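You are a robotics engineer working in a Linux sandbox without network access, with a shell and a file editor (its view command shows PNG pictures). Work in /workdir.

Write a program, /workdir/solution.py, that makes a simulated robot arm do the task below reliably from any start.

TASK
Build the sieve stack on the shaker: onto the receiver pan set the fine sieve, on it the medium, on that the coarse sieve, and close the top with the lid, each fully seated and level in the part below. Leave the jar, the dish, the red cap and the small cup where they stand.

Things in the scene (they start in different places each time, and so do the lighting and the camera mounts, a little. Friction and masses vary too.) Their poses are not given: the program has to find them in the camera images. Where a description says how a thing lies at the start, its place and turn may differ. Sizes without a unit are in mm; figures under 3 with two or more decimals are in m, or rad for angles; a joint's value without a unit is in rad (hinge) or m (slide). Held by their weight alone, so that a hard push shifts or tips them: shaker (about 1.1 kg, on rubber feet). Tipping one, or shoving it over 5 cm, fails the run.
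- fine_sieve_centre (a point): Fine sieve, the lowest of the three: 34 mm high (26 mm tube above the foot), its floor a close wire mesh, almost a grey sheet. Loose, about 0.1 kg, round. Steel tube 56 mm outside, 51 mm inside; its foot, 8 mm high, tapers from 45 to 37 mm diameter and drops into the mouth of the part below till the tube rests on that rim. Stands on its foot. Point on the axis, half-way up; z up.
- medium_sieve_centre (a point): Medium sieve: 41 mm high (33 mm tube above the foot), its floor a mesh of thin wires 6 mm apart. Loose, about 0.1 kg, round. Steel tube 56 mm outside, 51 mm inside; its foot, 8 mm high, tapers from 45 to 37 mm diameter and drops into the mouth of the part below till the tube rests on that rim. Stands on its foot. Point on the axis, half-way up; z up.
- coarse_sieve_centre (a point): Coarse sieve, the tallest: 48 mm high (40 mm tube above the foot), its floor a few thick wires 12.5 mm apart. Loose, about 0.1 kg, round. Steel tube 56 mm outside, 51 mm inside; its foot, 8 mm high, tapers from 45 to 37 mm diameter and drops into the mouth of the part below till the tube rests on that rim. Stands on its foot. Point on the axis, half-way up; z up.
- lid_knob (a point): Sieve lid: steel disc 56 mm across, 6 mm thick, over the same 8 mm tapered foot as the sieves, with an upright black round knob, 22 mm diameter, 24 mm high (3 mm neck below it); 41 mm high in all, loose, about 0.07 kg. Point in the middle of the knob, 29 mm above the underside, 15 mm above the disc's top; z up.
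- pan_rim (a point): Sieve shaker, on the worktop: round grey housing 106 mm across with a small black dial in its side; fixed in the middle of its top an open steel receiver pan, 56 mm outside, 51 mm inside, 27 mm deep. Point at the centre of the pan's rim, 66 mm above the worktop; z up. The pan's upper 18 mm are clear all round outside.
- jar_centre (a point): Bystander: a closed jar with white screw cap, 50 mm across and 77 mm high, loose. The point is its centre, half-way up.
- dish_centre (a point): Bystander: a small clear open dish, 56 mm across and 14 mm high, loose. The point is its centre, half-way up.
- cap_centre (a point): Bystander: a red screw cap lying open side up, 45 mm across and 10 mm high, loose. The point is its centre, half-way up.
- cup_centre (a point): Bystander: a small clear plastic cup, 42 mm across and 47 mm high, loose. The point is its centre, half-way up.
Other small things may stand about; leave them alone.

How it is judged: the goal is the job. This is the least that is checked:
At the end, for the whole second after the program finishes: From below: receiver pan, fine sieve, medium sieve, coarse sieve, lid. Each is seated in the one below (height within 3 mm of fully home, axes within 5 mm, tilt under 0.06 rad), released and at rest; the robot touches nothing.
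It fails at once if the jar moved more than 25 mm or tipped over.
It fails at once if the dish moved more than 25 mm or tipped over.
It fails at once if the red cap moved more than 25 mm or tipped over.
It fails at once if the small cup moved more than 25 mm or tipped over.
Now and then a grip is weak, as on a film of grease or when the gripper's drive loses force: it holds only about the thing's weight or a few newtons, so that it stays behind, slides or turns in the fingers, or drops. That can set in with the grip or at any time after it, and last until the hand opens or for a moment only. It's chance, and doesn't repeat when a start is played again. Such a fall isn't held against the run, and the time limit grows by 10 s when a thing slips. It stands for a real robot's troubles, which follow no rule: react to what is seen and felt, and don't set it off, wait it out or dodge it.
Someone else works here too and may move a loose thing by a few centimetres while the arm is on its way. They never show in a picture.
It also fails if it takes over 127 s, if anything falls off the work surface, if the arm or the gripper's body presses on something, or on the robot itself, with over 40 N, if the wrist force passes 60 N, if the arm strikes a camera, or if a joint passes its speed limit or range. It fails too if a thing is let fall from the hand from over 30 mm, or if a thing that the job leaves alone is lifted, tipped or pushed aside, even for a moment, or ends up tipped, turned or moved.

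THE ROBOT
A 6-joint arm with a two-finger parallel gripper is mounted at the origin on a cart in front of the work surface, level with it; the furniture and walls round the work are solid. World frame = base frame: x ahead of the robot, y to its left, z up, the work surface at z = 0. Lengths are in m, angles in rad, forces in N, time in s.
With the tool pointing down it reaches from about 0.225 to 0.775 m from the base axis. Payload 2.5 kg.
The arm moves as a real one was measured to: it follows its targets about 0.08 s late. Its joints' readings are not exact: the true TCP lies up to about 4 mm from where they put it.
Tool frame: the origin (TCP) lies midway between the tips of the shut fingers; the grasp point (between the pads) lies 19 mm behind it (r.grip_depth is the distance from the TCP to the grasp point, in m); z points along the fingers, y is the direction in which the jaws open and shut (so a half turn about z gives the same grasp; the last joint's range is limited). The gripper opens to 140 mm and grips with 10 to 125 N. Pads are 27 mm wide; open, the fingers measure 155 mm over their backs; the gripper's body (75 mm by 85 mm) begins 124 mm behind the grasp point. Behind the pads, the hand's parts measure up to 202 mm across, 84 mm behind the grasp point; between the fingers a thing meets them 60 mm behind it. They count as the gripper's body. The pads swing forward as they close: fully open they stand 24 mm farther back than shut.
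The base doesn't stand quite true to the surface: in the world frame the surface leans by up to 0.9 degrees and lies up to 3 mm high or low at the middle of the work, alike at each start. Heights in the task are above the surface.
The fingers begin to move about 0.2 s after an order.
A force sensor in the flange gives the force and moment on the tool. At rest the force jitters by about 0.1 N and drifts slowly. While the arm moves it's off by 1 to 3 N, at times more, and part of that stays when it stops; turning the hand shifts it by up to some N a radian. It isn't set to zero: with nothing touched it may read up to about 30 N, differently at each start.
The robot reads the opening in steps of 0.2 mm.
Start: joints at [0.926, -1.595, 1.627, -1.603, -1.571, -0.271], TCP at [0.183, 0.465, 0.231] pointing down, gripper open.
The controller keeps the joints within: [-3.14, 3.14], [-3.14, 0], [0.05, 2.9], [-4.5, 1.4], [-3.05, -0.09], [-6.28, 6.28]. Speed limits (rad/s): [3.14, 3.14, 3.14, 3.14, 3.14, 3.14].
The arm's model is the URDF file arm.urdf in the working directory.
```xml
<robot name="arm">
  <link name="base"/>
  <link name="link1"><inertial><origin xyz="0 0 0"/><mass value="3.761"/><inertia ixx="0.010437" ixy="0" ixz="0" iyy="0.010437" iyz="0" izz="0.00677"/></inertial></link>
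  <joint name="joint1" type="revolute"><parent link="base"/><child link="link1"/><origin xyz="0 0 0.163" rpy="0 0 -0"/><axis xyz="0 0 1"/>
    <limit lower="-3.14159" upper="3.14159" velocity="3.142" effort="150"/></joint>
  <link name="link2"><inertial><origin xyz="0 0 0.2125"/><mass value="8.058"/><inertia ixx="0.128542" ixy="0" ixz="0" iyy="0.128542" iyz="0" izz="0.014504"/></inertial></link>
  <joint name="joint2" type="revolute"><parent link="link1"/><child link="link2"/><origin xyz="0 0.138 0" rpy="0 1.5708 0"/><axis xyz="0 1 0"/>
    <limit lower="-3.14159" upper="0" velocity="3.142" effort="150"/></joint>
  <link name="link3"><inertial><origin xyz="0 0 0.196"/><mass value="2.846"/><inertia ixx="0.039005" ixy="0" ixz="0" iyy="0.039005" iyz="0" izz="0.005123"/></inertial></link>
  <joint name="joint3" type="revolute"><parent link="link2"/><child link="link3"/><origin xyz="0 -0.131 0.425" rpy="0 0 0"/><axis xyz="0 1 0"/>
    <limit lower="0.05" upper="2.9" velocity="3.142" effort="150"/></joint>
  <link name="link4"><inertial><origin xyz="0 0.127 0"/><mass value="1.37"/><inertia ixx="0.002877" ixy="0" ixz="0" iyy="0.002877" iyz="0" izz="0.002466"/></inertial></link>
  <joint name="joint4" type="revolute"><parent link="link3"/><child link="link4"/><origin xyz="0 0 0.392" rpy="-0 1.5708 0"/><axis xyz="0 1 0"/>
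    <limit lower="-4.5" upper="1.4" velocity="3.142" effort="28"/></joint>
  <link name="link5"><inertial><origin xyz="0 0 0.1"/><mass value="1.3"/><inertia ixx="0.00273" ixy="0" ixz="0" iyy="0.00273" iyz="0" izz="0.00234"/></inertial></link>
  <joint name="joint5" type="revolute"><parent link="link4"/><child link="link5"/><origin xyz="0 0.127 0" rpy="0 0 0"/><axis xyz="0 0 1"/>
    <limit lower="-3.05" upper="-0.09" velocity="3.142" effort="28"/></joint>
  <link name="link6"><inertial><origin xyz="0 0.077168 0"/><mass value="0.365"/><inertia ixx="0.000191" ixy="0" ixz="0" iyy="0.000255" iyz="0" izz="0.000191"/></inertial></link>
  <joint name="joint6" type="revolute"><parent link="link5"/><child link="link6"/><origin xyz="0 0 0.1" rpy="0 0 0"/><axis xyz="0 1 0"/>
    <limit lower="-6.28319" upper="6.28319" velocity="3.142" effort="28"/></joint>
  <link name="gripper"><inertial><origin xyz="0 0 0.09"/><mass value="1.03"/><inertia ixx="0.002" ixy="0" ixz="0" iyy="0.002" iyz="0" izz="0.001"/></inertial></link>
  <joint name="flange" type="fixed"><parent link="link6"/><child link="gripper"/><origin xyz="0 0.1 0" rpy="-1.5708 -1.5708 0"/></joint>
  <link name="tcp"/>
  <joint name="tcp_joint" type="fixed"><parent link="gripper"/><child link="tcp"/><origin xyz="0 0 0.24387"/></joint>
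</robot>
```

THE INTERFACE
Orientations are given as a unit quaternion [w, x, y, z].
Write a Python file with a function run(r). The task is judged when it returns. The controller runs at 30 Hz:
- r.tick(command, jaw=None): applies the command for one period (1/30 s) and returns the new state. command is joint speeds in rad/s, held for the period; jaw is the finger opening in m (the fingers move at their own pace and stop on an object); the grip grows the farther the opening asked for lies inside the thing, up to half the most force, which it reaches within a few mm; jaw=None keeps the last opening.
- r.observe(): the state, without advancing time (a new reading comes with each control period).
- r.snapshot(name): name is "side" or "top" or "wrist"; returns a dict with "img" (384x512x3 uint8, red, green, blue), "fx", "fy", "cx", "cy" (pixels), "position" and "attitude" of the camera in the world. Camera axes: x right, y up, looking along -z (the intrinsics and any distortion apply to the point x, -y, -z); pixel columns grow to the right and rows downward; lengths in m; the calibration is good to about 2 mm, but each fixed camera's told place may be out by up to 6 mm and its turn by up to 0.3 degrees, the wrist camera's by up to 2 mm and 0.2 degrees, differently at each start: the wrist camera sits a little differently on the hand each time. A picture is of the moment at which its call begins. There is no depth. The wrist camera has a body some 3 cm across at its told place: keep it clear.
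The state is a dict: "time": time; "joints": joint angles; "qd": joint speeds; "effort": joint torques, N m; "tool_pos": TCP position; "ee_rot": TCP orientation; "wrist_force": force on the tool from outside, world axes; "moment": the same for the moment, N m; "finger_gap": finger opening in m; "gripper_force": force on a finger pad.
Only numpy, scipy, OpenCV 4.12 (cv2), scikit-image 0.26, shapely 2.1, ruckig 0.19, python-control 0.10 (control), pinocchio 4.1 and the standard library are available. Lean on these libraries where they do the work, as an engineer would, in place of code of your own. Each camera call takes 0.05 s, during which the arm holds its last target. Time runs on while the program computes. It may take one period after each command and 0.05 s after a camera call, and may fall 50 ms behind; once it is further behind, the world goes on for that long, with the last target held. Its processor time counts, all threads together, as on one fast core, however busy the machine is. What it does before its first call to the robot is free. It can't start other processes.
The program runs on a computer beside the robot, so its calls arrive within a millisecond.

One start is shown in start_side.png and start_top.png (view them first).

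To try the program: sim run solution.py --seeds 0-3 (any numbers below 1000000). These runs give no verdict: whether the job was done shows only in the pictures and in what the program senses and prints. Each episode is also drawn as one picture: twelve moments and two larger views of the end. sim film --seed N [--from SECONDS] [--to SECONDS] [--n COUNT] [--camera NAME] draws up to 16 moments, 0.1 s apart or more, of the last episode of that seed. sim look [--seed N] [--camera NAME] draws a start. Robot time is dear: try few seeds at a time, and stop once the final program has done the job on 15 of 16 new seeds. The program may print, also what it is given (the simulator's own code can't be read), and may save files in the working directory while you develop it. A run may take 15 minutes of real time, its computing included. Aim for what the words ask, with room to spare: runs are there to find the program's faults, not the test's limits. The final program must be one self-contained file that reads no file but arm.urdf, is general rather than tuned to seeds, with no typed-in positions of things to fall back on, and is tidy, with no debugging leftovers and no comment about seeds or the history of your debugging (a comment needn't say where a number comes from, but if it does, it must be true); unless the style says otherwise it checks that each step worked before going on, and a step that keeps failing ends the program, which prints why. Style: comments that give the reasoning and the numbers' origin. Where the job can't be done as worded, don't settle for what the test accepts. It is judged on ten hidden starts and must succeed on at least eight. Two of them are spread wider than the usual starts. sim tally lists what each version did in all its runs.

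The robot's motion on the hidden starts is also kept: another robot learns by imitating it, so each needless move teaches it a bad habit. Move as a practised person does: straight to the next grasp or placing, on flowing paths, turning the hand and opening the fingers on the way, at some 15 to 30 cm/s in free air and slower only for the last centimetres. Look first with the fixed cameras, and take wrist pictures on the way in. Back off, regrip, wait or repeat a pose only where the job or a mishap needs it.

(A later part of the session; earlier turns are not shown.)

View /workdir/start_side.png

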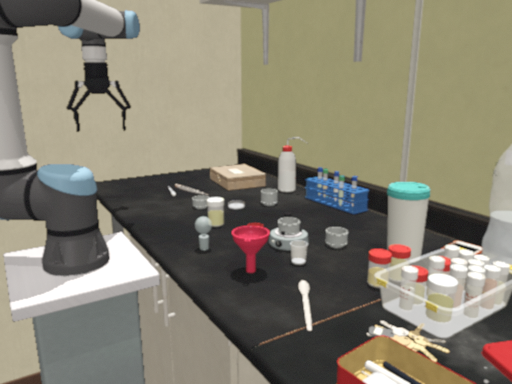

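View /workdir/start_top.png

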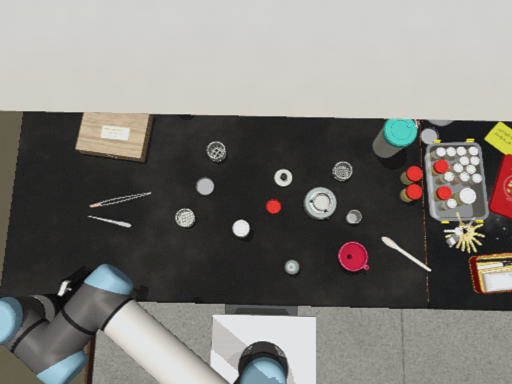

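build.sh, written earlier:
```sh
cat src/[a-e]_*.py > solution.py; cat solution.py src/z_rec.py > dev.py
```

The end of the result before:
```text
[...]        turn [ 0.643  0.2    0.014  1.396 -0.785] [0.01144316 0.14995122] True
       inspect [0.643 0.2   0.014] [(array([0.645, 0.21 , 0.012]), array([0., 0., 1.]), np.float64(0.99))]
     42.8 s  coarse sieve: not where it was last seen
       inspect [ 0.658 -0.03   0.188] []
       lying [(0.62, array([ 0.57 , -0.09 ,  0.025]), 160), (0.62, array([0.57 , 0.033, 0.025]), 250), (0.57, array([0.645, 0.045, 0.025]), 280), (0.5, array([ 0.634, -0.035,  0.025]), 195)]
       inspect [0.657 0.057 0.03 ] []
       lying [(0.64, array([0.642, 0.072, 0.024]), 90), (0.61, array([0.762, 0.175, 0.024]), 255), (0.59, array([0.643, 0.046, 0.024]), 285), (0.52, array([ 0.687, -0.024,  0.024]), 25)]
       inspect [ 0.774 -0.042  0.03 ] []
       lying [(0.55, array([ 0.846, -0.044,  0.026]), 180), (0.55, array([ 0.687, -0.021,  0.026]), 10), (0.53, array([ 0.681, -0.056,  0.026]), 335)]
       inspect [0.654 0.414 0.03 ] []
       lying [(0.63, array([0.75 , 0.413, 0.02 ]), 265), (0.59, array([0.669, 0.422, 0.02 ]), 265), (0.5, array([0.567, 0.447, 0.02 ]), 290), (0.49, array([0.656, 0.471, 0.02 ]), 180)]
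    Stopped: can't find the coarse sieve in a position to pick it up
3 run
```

```bash
cd /workdir && cat src/e_job.py
```

```bash
cd /workdir && cat src/a_head.py src/b_vision.py
```

```bash
cd /workdir && cat src/c_survey.py src/d_arm.py; cat build.sh ed.py src/z_rec.py
```

```text
# ------------------------------------------------------------------- the job

WIDE = 0.090  # opening for looking about and for a part on its side
LEAN = np.pi / 4  # gripped at this lean and set down at the opposite one, a part turns 90 degrees


def column(centre, radius, top):
    return np.r_[centre[:2], top] + radius * unit_circle(24)


def waist_pose(waist, yaw, pitch):
    """With a part's waist only 8 mm inside the tips, they stay off the worktop when leaning."""
    pose = np.r_[waist, yaw, pitch]
    pose[:3] += 0.008 * attitude(pose)[:, 2]
    return pose


def is_crooked(fit):
    return fit.axis[2] < 1


class Job:
    def __init__(self, r):
        self.arm = arm = Arm(r)
        self.loose = make_parts()  # those not yet on the stack, the next one first
        self.stacked = []  # (part, the seat it went onto)
        top, side = arm.look("top"), arm.look("side")
        self.survey = survey = Survey(top, arm.balls(arm.q))
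        self.shaker = survey.shaker()  # centre of the housing's top face
        if self.shaker is None:
            raise Failure("the shaker isn't in the top picture")
        self.shaker[2] = worktop(self.shaker) + HOUSING_TOP
        self.seat = self.shaker + (PAN_RIM - HOUSING_TOP) * UP  # centre of the topmost rim
        self.shaker_measured = False
        self.gripped = None  # the width that the fingers are closed on
        self.height_errors = []  # of this start's joint readings, as the sieves' rims show them
        for part, spot in survey.identify(self.loose, self.shaker):
            # An outline's middle lies at about the waist's height.
            part.pos = np.r_[top.at_height(spot, part.waist)[:2], worktop(spot) + part.face]
        self.clutter_mask = survey.without(self.known())
        self.clutter = survey.columns(self.clutter_mask, side)
        # The finger tips come lowest at the first seat; one yaw then serves for all four.
        self.stack_yaw = best_yaw(self.seat + 0.004 * UP, self.loose[0].opening,
                                  self.obstacles(stack=False), bearing(self.shaker))

    def say(self, text):
        print(f"{self.arm.state['time']:5.1f} s  {text}")

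    def note_trouble(self, part, why):
        self.say(f"{part.name}: {why}")
        part.troubles += 1
        if part.troubles > 6:
            raise Failure(f"the {part.name} keeps failing: {why}")

    def others(self, but):
        return [p for p in self.loose if p is not but and p.pos is not None]

    def known(self, but=None):
        """(centre, radius) of discs that cover the shaker and the parts in a top picture."""
        return ([(self.shaker, 0.060), (self.seat, 0.038)]
                + [(p.pos - (p.face - p.waist) * UP, 0.038) for p in self.others(but)])

    def obstacles(self, but=None, stack=True):
        points = [self.clutter, column(self.shaker, 0.053, self.shaker[2] + 0.012)]
        points += [column(self.seat, TUBE_R, self.seat[2])] if stack else []
        points += [column(p.pos, TUBE_R, p.pos[2] - p.face + p.height) for p in self.others(but)]
        return np.vstack(points)

    def ground(self, point):
        """Height of the worktop as this start's joint readings have it."""
        return worktop(point) + np.mean(self.height_errors or [0])

    def seated_face(self, part):
        return self.seat + (part.face - FOOT) * UP

    # ---- fingers

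    def grip(self, width):
        """Finish the planned descent and close on something this wide."""
        arm = self.arm
        # The order goes out a little early, as the fingers start 0.2 s after it.
        if arm.play(leave=4, stop=arm.pushed_up(8)):
            arm.stop_short()
            raise Mishap("the fingers came down on something")
        self.gripped = width
        arm.jaw = width - 0.012  # far enough inside to show in the gap if the part goes
        firm = arm.wait(0.6, stop=lambda: arm.state["gripper_force"] > 15)
        # Under load the gap reads 2 to 4 mm less than the width.
        if not firm or abs(arm.gap - width + 0.002) > 0.006:
            raise Mishap("no firm grip")

    def empty(self):
        return self.arm.gap < self.arm.jaw + 0.004

    def carry(self, goal, load, part):
        """Take the held part along an arch until the hand is about to arrive."""
        arm = self.arm
        plan_arch(arm, goal, hand_balls(arm.gap, load), self.obstacles(but=part), arm.goal[2] + 0.015)
        if arm.play(leave=TAIL, stop=self.empty):
            raise Mishap("slipped out of the fingers")

    def feel_down(self, height):
        """Lower the held part, which should touch with the TCP at this height.
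        Returns how much higher it stopped. In a weak grip the part slides up the
        pads unfelt, and the stroke ends 7 mm lower."""
        arm = self.arm
        arm.add(stroke((height + 0.005 - arm.goal[2]) * UP, 0.07))
        arm.add(stroke(-0.012 * UP, FEEL_SPEED), len(arm.plan) - TAIL)
        touched = arm.pushed_up(5)  # in motion the reading is off by up to 3 N
        if self.empty() or arm.play(stop=lambda: touched() or self.empty()):
            arm.stop_short()  # empty fingers too, which have closed over the fallen part
        if self.empty():
            raise Mishap("slipped out of the fingers")
        return arm.tip[2] - height

    def release(self, opening):
        self.arm.jaw, self.gripped = opening, None
        if not self.arm.wait(1.0, stop=lambda: self.arm.gap > opening - 0.003):
            raise Mishap("the fingers didn't open")

    # ---- picking

    def candidates(self, view, part, guess, reach):
        """Fits that could be the part: not another part, the stack, the dish or the jar's cap."""
        support = 0.3 if part.handled else 0.2  # more is asked where less is known
        for fit in sightings(view, part.edges, guess, reach, support, part.handled and not part.is_lid):
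            if abs(fit.centre[2] - guess[2]) > 0.012 or fit.axis[2] < 0.85:
                continue
            bystander = any(self.survey.on(self.clutter_mask, view.at_height(fit.centre, z))
                            for z in (DISH_TOP, JAR_TOP))
            rim = cdist([fit.centre], [self.seat] + [p.pos for p in self.others(part)]).min() < 0.015
            # Where something else is known to stand, the evidence must be plain.
            if part.is_lid:
                genuine = knob_shade(view, fit.centre) < (0.45 if bystander or rim else 0.88)
            else:  # a bystander's top has only the outer of a rim's two edges
                genuine = not rim and (not bystander or fit.support > 0.55)
            if genuine:
                yield fit

    def sight(self, part):
        """Refine the part's place with a wrist picture, and return the fit. If it proves to
        be another sieve, the two change places on the map and None is returned."""
        view = self.arm.look()
        fit = next(self.candidates(view, part, part.pos, 0.06), None)
        if fit is None:
            raise Mishap("not where it was last seen")
        print("   sight", part.name, np.round(fit.centre * 1000, 1), np.round((fit.centre - part.pos) * 1000, 1), round(fit.support, 2), fit.axis.round(2))
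        # Right under the hand no finger hides the mesh.
        if not part.handled and not part.is_lid and distance(fit.centre, part.pos) < 0.015:
            pitch = mesh_pitch(view, np.r_[fit.centre[:2], worktop(fit.centre) + FOOT])
            for other in self.loose[1:]:
                if other.pitch == pitch:
                    part.pos, other.pos = other.pos, fit.centre
                    if part.pos is None:
                        raise Mishap(f"that one is the {other.name}")
                    part.pos = np.r_[part.pos[:2], worktop(part.pos) + part.face]
                    return None
            self.height_errors.append(np.clip(fit.centre[2] - part.face - worktop(fit.centre), -0.005, 0.005))
        # Where it evidently stands on the worktop or the stack, that fixes its height
        # better than one picture does.
        on_stack = distance(fit.centre, self.seat) < 0.01
        rest = self.seated_face(part)[2] if on_stack else self.ground(fit.centre) + part.face
        resting = abs(fit.centre[2] - rest) < part.depth_noise
        part.pos = view.at_height(fit.centre, rest) if resting else fit.centre
        return fit

    def is_seated(self, part, fit):
        """The foot has 3 mm of play. Caught on the rim instead, a part tilts by 0.17 rad
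        or stands 8 mm high; the low lid is then also at least 4.6 mm off centre."""
        face = self.seated_face(part)
        return not is_crooked(fit) and distance(part.pos, face) < 0.004 and abs(part.pos[2] - face[2]) < 0.001

    def grasp_point(self, part):
        return part.pos + (part.tips - part.face) * UP

    def approach(self, part):
        """Come down to 20 mm above the part, and return its fit from there."""
        arm, yaw = self.arm, self.stack_yaw
        hover = (part.height - part.tips + 0.02) * UP
        for _ in range(4):  # again only if it has been moved or mistaken
            points = self.obstacles(but=part)
            yaw = best_yaw(self.grasp_point(part), part.opening, points, yaw)
            goal = np.r_[self.grasp_point(part) + hover, yaw, 0]
            plan_arch(arm, goal, hand_balls(max(part.opening, arm.jaw or 0)), points, min(goal[2], 0.06))
            arm.play(leave=20, stop=lambda: distance(arm.tip, self.seat) > 0.07)
            arm.jaw = part.opening
            arm.play(leave=TAIL)  # a picture holds the arm up least when it is slowing anyway
            fit = self.sight(part)
            if fit and distance(part.pos, goal) < 0.012:  # the descent can take up that much
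                return fit
        raise Mishap("can't get above it")

    def pick(self, part):
        arm = self.arm
        part.handled = True
        shift = self.grasp_point(part) - arm.goal[:3]
        arm.add(stroke(shift[:2], NEAR_SPEED))
        arm.add(stroke(shift[2] * UP, NEAR_SPEED))
        self.grip(part.width)

    # ---- placing

    def sight_load(self, view, part, held):
        """The face's centre in the tool frame, and the part's axis in the world.
        A weak grip may have let the part slide down or turn since it was at held."""
        arm = self.arm
        expected = arm.tip + arm.turn @ held
        best = Fit(expected, UP, 0.2)
        for slide in (0.0, 0.008, 0.016):
            guess, better = expected - slide * UP, best.support + 0.05
            best = (sightings(view, part.edges, guess, 0.012, better, not part.is_lid) + [best])[0]
            if best.support > 0.45:
                break
        centre = best.centre
        print("   held", np.round(held * 1000, 1), np.round(arm.turn.T @ (best.centre - arm.tip) * 1000, 1), round(best.support, 2), best.axis.round(2))
        if abs(centre[2] - expected[2]) < part.depth_noise and not is_crooked(best):  # it hasn't slid
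            centre = view.at_height(centre, expected[2])
        return arm.turn.T @ (centre - arm.tip), best.axis

    def sight_shaker(self, view, part, face):
        """Put the seat right from the housing's outline, which shows past the held part."""
        ring = (TUBE_R + 0.004) * unit_circle(16)
        view.hide(np.vstack([face + ring, face - (part.face - FOOT + 0.004) * UP + ring]))
        found = fit_housing(view, self.shaker, 0.04)
        print("   shaker", found is not None and np.round((found - self.shaker) * 1000, 1))
        if found is None:
            return
        shift = found - self.shaker
        if not self.shaker_measured:
            # The top camera's error is much the same for everything it has seen.
            self.clutter = self.clutter + shift
            for other in self.others(part):
                other.pos = other.pos + shift
            shift[2] = self.ground(found) + HOUSING_TOP - found[2]
        elif np.linalg.norm(shift) < 0.003:  # not shoved: the rim, seen close up, is the better measure
            return
        self.shaker, self.seat, self.shaker_measured = self.shaker + shift, self.seat + shift, True

    def place(self, part):
        """Carry the held part to the stack, seat it, and check that it sits."""
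        arm = self.arm
        held = attitude(arm.goal).T @ (part.pos - arm.goal[:3]) * [1, 0, 1]  # the jaws centre it
        hover = (FOOT + 0.015) * UP  # the foot 15 mm above the rim
        self.carry(np.r_[self.seat + (part.tips - FOOT) * UP + hover, self.stack_yaw, 0], part.tips, part)
        for last in (False, True):
            view = arm.look()
            held, axis = self.sight_load(view, part, held)
            self.sight_shaker(view, part, arm.tip + arm.turn @ held)
            if self.shaker_measured:
                break
            if last:
                raise Failure("the wrist camera can't make out the shaker")
            arm.add(stroke(0.04 * UP, NEAR_SPEED))  # more of it shows from higher up
            arm.play()
        # Centre the top of the foot over the mouth. A tilted part touches early
        # with its low side, and drops level when it is let go.
        home = self.seat + (part.face - FOOT) * axis - attitude(arm.goal) @ held
        home[2] += TUBE_R * np.hypot(*axis[:2])
        arm.add(stroke((home - arm.goal[:3])[:2], NEAR_SPEED))
        arm.play(leave=12, stop=self.empty)  # a long correction must end before the foot gets to the rim
        # An early touch most likely means that the part has slid down the pads. It rests on
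        # something, and lifting it would risk a drop: let go, and let the picture decide.
        high = self.feel_down(home[2])
        print("   contact", round(high * 1000, 1))
        felt_home = high < 0.004
        self.release(part.opening)
        face, view = self.seated_face(part), arm.look()
        for fit in sightings(view, part.edges, face, 0.012, 0.15, not part.is_lid)[:1]:
            print("   seated", np.round((fit.centre - face) * 1000, 1), np.round((view.at_height(fit.centre, face[2]) - face) * 1000, 1), round(fit.support, 2), fit.axis.round(2))
            if felt_home or abs(fit.centre[2] - face[2]) < part.depth_noise:
                part.pos = view.at_height(fit.centre, face[2])
                if self.is_seated(part, fit):
                    return
        part.pos = None
        raise Mishap("not seen in its seat")

    # ---- after a mishap

    def move_above(self, spot, part):
        """Go to where the wrist camera has the spot in full view, ahead of the fingers."""
        arm, height = self.arm, 0.12
        on_stack = column(self.seat, TUBE_R, self.seat[2] + 0.05)  # the part may be there
        points = np.vstack([self.obstacles(but=part), on_stack])
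        if distance(spot, self.seat) < 0.08:
            height = self.seat[2] + 0.065
        yaw = np.clip(arm.goal[3], bearing(spot) - 1.0, bearing(spot) + 1.0)
        goal = np.r_[spot[:2] - 0.07 * level(yaw)[:2], height, yaw, 0]
        goal[:2] *= np.clip(distance(goal, (0, 0)), 0.3, 0.72) / distance(goal, (0, 0))
        goal[2] = max(goal[2], safe_height(goal[None], hand_balls(WIDE), points)[0])
        plan_arch(arm, goal, hand_balls(WIDE), points, floor=0.09)
        arm.play(stop=lambda: arm.tip[2] > 0.09)
        arm.jaw = WIDE
        arm.play()
        arm.wait(0.1)

    def inspect(self, part, spot):
        """Look for the part round the spot; one on its side is stood up. True if found upright."""
        self.move_above(spot, part)
        view = self.arm.look()
        # It may stand on the worktop, on the cap or in the dish, in another sieve or on the stack.
        guesses = [(np.r_[spot[:2], worktop(spot) + part.face + lift], 0.13) for lift in (0, 0.015, 0.032)]
        guesses += [(self.seated_face(part) + 0.003 * UP, 0.025)] if distance(spot, self.seat) < 0.15 else []
        fits = [f for guess, reach in guesses for f in self.candidates(view, part, guess, reach)
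                if distance(f.centre, self.seat) > 0.04 or f.centre[2] > self.seated_face(part)[2] - 0.008]
        print("   inspect", spot.round(3), [(f.centre.round(3), f.axis.round(2), round(f.support, 2)) for f in fits])
        best = max(fits, key=lambda f: f.support, default=None)
        if best is not None and best.support > (0.55 if part.is_lid else 0.38):
            part.pos = best.centre
            return True

        def taken(points):
            centres, sizes = zip(*self.known(but=part))
            apart = cdist(points[:, :2], np.array(centres)[:, :2])
            return self.survey.on(self.clutter_mask, points) | (apart < np.array(sizes) - 0.004).any(axis=1)

        lying = match_lying(view, part, spot, 0.11, taken)
        if lying is not None:
            self.note_trouble(part, "lies on its side")
            return self.inspect(part, self.turn_over(part, *lying))
        return False

    def find(self, part, near):
        """Search where it should be, then where the top camera shows something new
        or can't see. The arm hides much, so the top camera looks from two arm poses."""
        if near is not None and self.inspect(part, near):
            return
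        arm = self.arm
        for second in (False, True):
            if second:
                side = -1 if bearing(arm.tip) > 0.3 else 1
                self.move_above(0.42 * level(bearing(arm.tip) + 0.8 * side), part)
            now = Survey(arm.look("top"), arm.balls(arm.q))
            leads = now.newcomers(self.known(but=part), self.clutter_mask)
            leads.sort(key=lambda p: distance(p, arm.tip))
            if second or near is None:
                leads += self.survey.blind_spots()
            if any(self.inspect(part, lead) for lead in leads):
                return
        raise Failure(f"can't find the {part.name} in a position to pick it up")

    def fits(self, pose, points, least):
        return (room(posed(hand_balls(WIDE), pose[None]), points)[0] > least
                and self.arm.can_reach(pose, points))

    def free_place(self, part, height, pitches):
        """The nearest clear spot on the worktop, this high above it, and a yaw at which
        the hand has room there at each of these pitches."""
        here, points = self.arm.goal, self.obstacles(but=part)
        spots = here[:2] + np.mgrid[-8:9, -8:9].reshape(2, -1).T * 0.03
        spots = spots[(cdist(spots, points[:, :2]).min(axis=1) > 0.055)
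                      & (np.abs(np.hypot(*spots.T) - 0.52) < 0.18) & (spots[:, 0] > 0.3)]  # well within reach
        options = [(np.r_[s, self.ground(s) + height], bearing(s) + turn)
                   for s in spots for turn in np.radians(np.arange(-90, 91, 30))]
        for spot, yaw in sorted(options, key=lambda o: distance(o[0], here) + 0.06 * abs(o[1] - here[3])):
            if all(self.fits(waist_pose(spot, yaw, pitch), points, MARGIN) for pitch in pitches):
                return spot, yaw
        raise Failure(f"no free place to set the {part.name} down")

    def move_by_waist(self, part, grasp, height, pitches):
        """Grip the part across its 56 mm and set it down, at the first of the pitches,
        on a free place with its waist this high. Returns that place."""
        arm = self.arm
        plan_arch(arm, grasp + [0, 0, 0.05, 0, 0], hand_balls(WIDE), self.obstacles(but=part))
        spot, yaw = self.free_place(part, height, pitches)
        arm.jaw = WIDE
        arm.play(leave=TAIL)
        arm.add(stroke(-0.05 * UP, NEAR_SPEED))
        self.grip(2 * TUBE_R)
        down = waist_pose(spot, yaw, pitches[0])
        self.carry(down + [0, 0, 0.025, 0, 0], 0.028, part)
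        self.feel_down(down[2])
        self.release(WIDE)
        return spot

    def turn_over(self, part, waist, heading):
        """Grip a lying part with the hand leaning towards its top, and set it down
        leaning the other way. If there is no room to lean, carry it as it lies to
        where there is. Returns where it was put."""
        points = self.obstacles(but=part)
        side = 1 if level(heading) @ waist > 0 else -1  # the camera's side faces away from the base
        yaw = bearing(side * level(heading))
        leaning, straight = waist_pose(waist, yaw, side * LEAN), waist_pose(waist, yaw, 0)
        print("   turn", leaning.round(3), room(posed(hand_balls(WIDE), np.array([leaning, straight])), points), self.arm.can_reach(leaning, points))
        if self.fits(leaning, points, 0.008):
            # Turned by 90 degrees, the lid still tilts by its droop; it falls upright from there.
            return self.move_by_waist(part, leaning, part.waist_when_tilted(part.droop), [-side * LEAN])
        if self.fits(straight, points, 0.002):
            return self.move_by_waist(part, straight, waist[2] - worktop(waist), [0, LEAN, -LEAN])
        raise Failure(f"no room for the fingers round the lying {part.name}")

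    def set_aside(self, part, fit):
        """Move a crooked sieve to the worktop, where it falls level. The jaws
        close across its tilt, as that is where it is 56 mm wide."""
        self.note_trouble(part, "stands crooked")
        waist = fit.centre - (part.face - part.waist) * fit.axis
        wish = bearing(fit.axis * np.sign(fit.axis[:2] @ waist[:2]))
        yaw = best_yaw(waist - 0.008 * UP, WIDE, self.obstacles(but=part), wish)
        height = part.waist_when_tilted(np.arccos(fit.axis[2]))
        spot = self.move_by_waist(part, waist_pose(waist, yaw, 0), height, [0])
        part.pos = np.r_[spot[:2], self.ground(spot) + part.face]
        self.doubt_stack(waist)

    def doubt_stack(self, spot):
        """After trouble at this spot the stack's top part may have been knocked. If so
        near, count it as loose again: it is looked at next, and reseated if need be."""
        if self.stacked and distance(spot, self.seat) < 0.1:
            top, self.seat = self.stacked.pop()
            self.loose.insert(0, top)

    def recover(self, part):
        """Stop, open the hand (it holds nothing by now) and find the part again."""
        arm = self.arm
        arm.brake()
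        near = (arm.tip + arm.goal[:3]) / 2  # a part that left the hand flies on a little
        width, self.gripped = self.gripped, None
        if width:
            arm.jaw = width + 2 * JAW_ROOM
        if width and part.pos is not None and np.linalg.norm(arm.tip - self.grasp_point(part)) < 0.04:
            # It stayed behind, within reach of the picture that the approach takes anyway.
            arm.add(stroke(max(self.grasp_point(part)[2] + 0.055 - arm.goal[2], 0) * UP, LIFT_SPEED))
            return
        part.pos = None
        self.find(part, near)
        if distance(part.pos, self.seat) > 0.04:
            self.doubt_stack(near)

    # ---- the whole

    def advance(self):
        """Deal with the next loose part."""
        part = self.loose[0]
        if part.pos is None:
            self.find(part, None)
        fit = self.approach(part)
        if is_crooked(fit):
            return self.set_aside(part, fit)
        if not self.is_seated(part, fit):  # after a mishap it may be in place already
            self.pick(part)
            self.place(part)
        self.stacked.append((self.loose.pop(0), self.seat))
        self.seat = part.pos
        self.say(f"{part.name} seated")

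    def run(self):
        arm, trouble = self.arm, False
        while self.loose:
            try:
                if trouble:
                    self.recover(self.loose[0])
                trouble = False
                self.advance()
            except Mishap as why:
                self.note_trouble(self.loose[0], why)
                trouble = True
        part = self.stacked[-1][0]
        clear = self.seat[2] - part.face + part.height + 0.03
        arm.add(stroke(max(clear - arm.goal[2], 0) * UP, LIFT_SPEED))
        arm.play()
        arm.wait(0.15)  # the arm follows 0.08 s late


def run(r):
    try:
        Job(r).run()
    except Failure as why:
        print("Stopped:", why)
```

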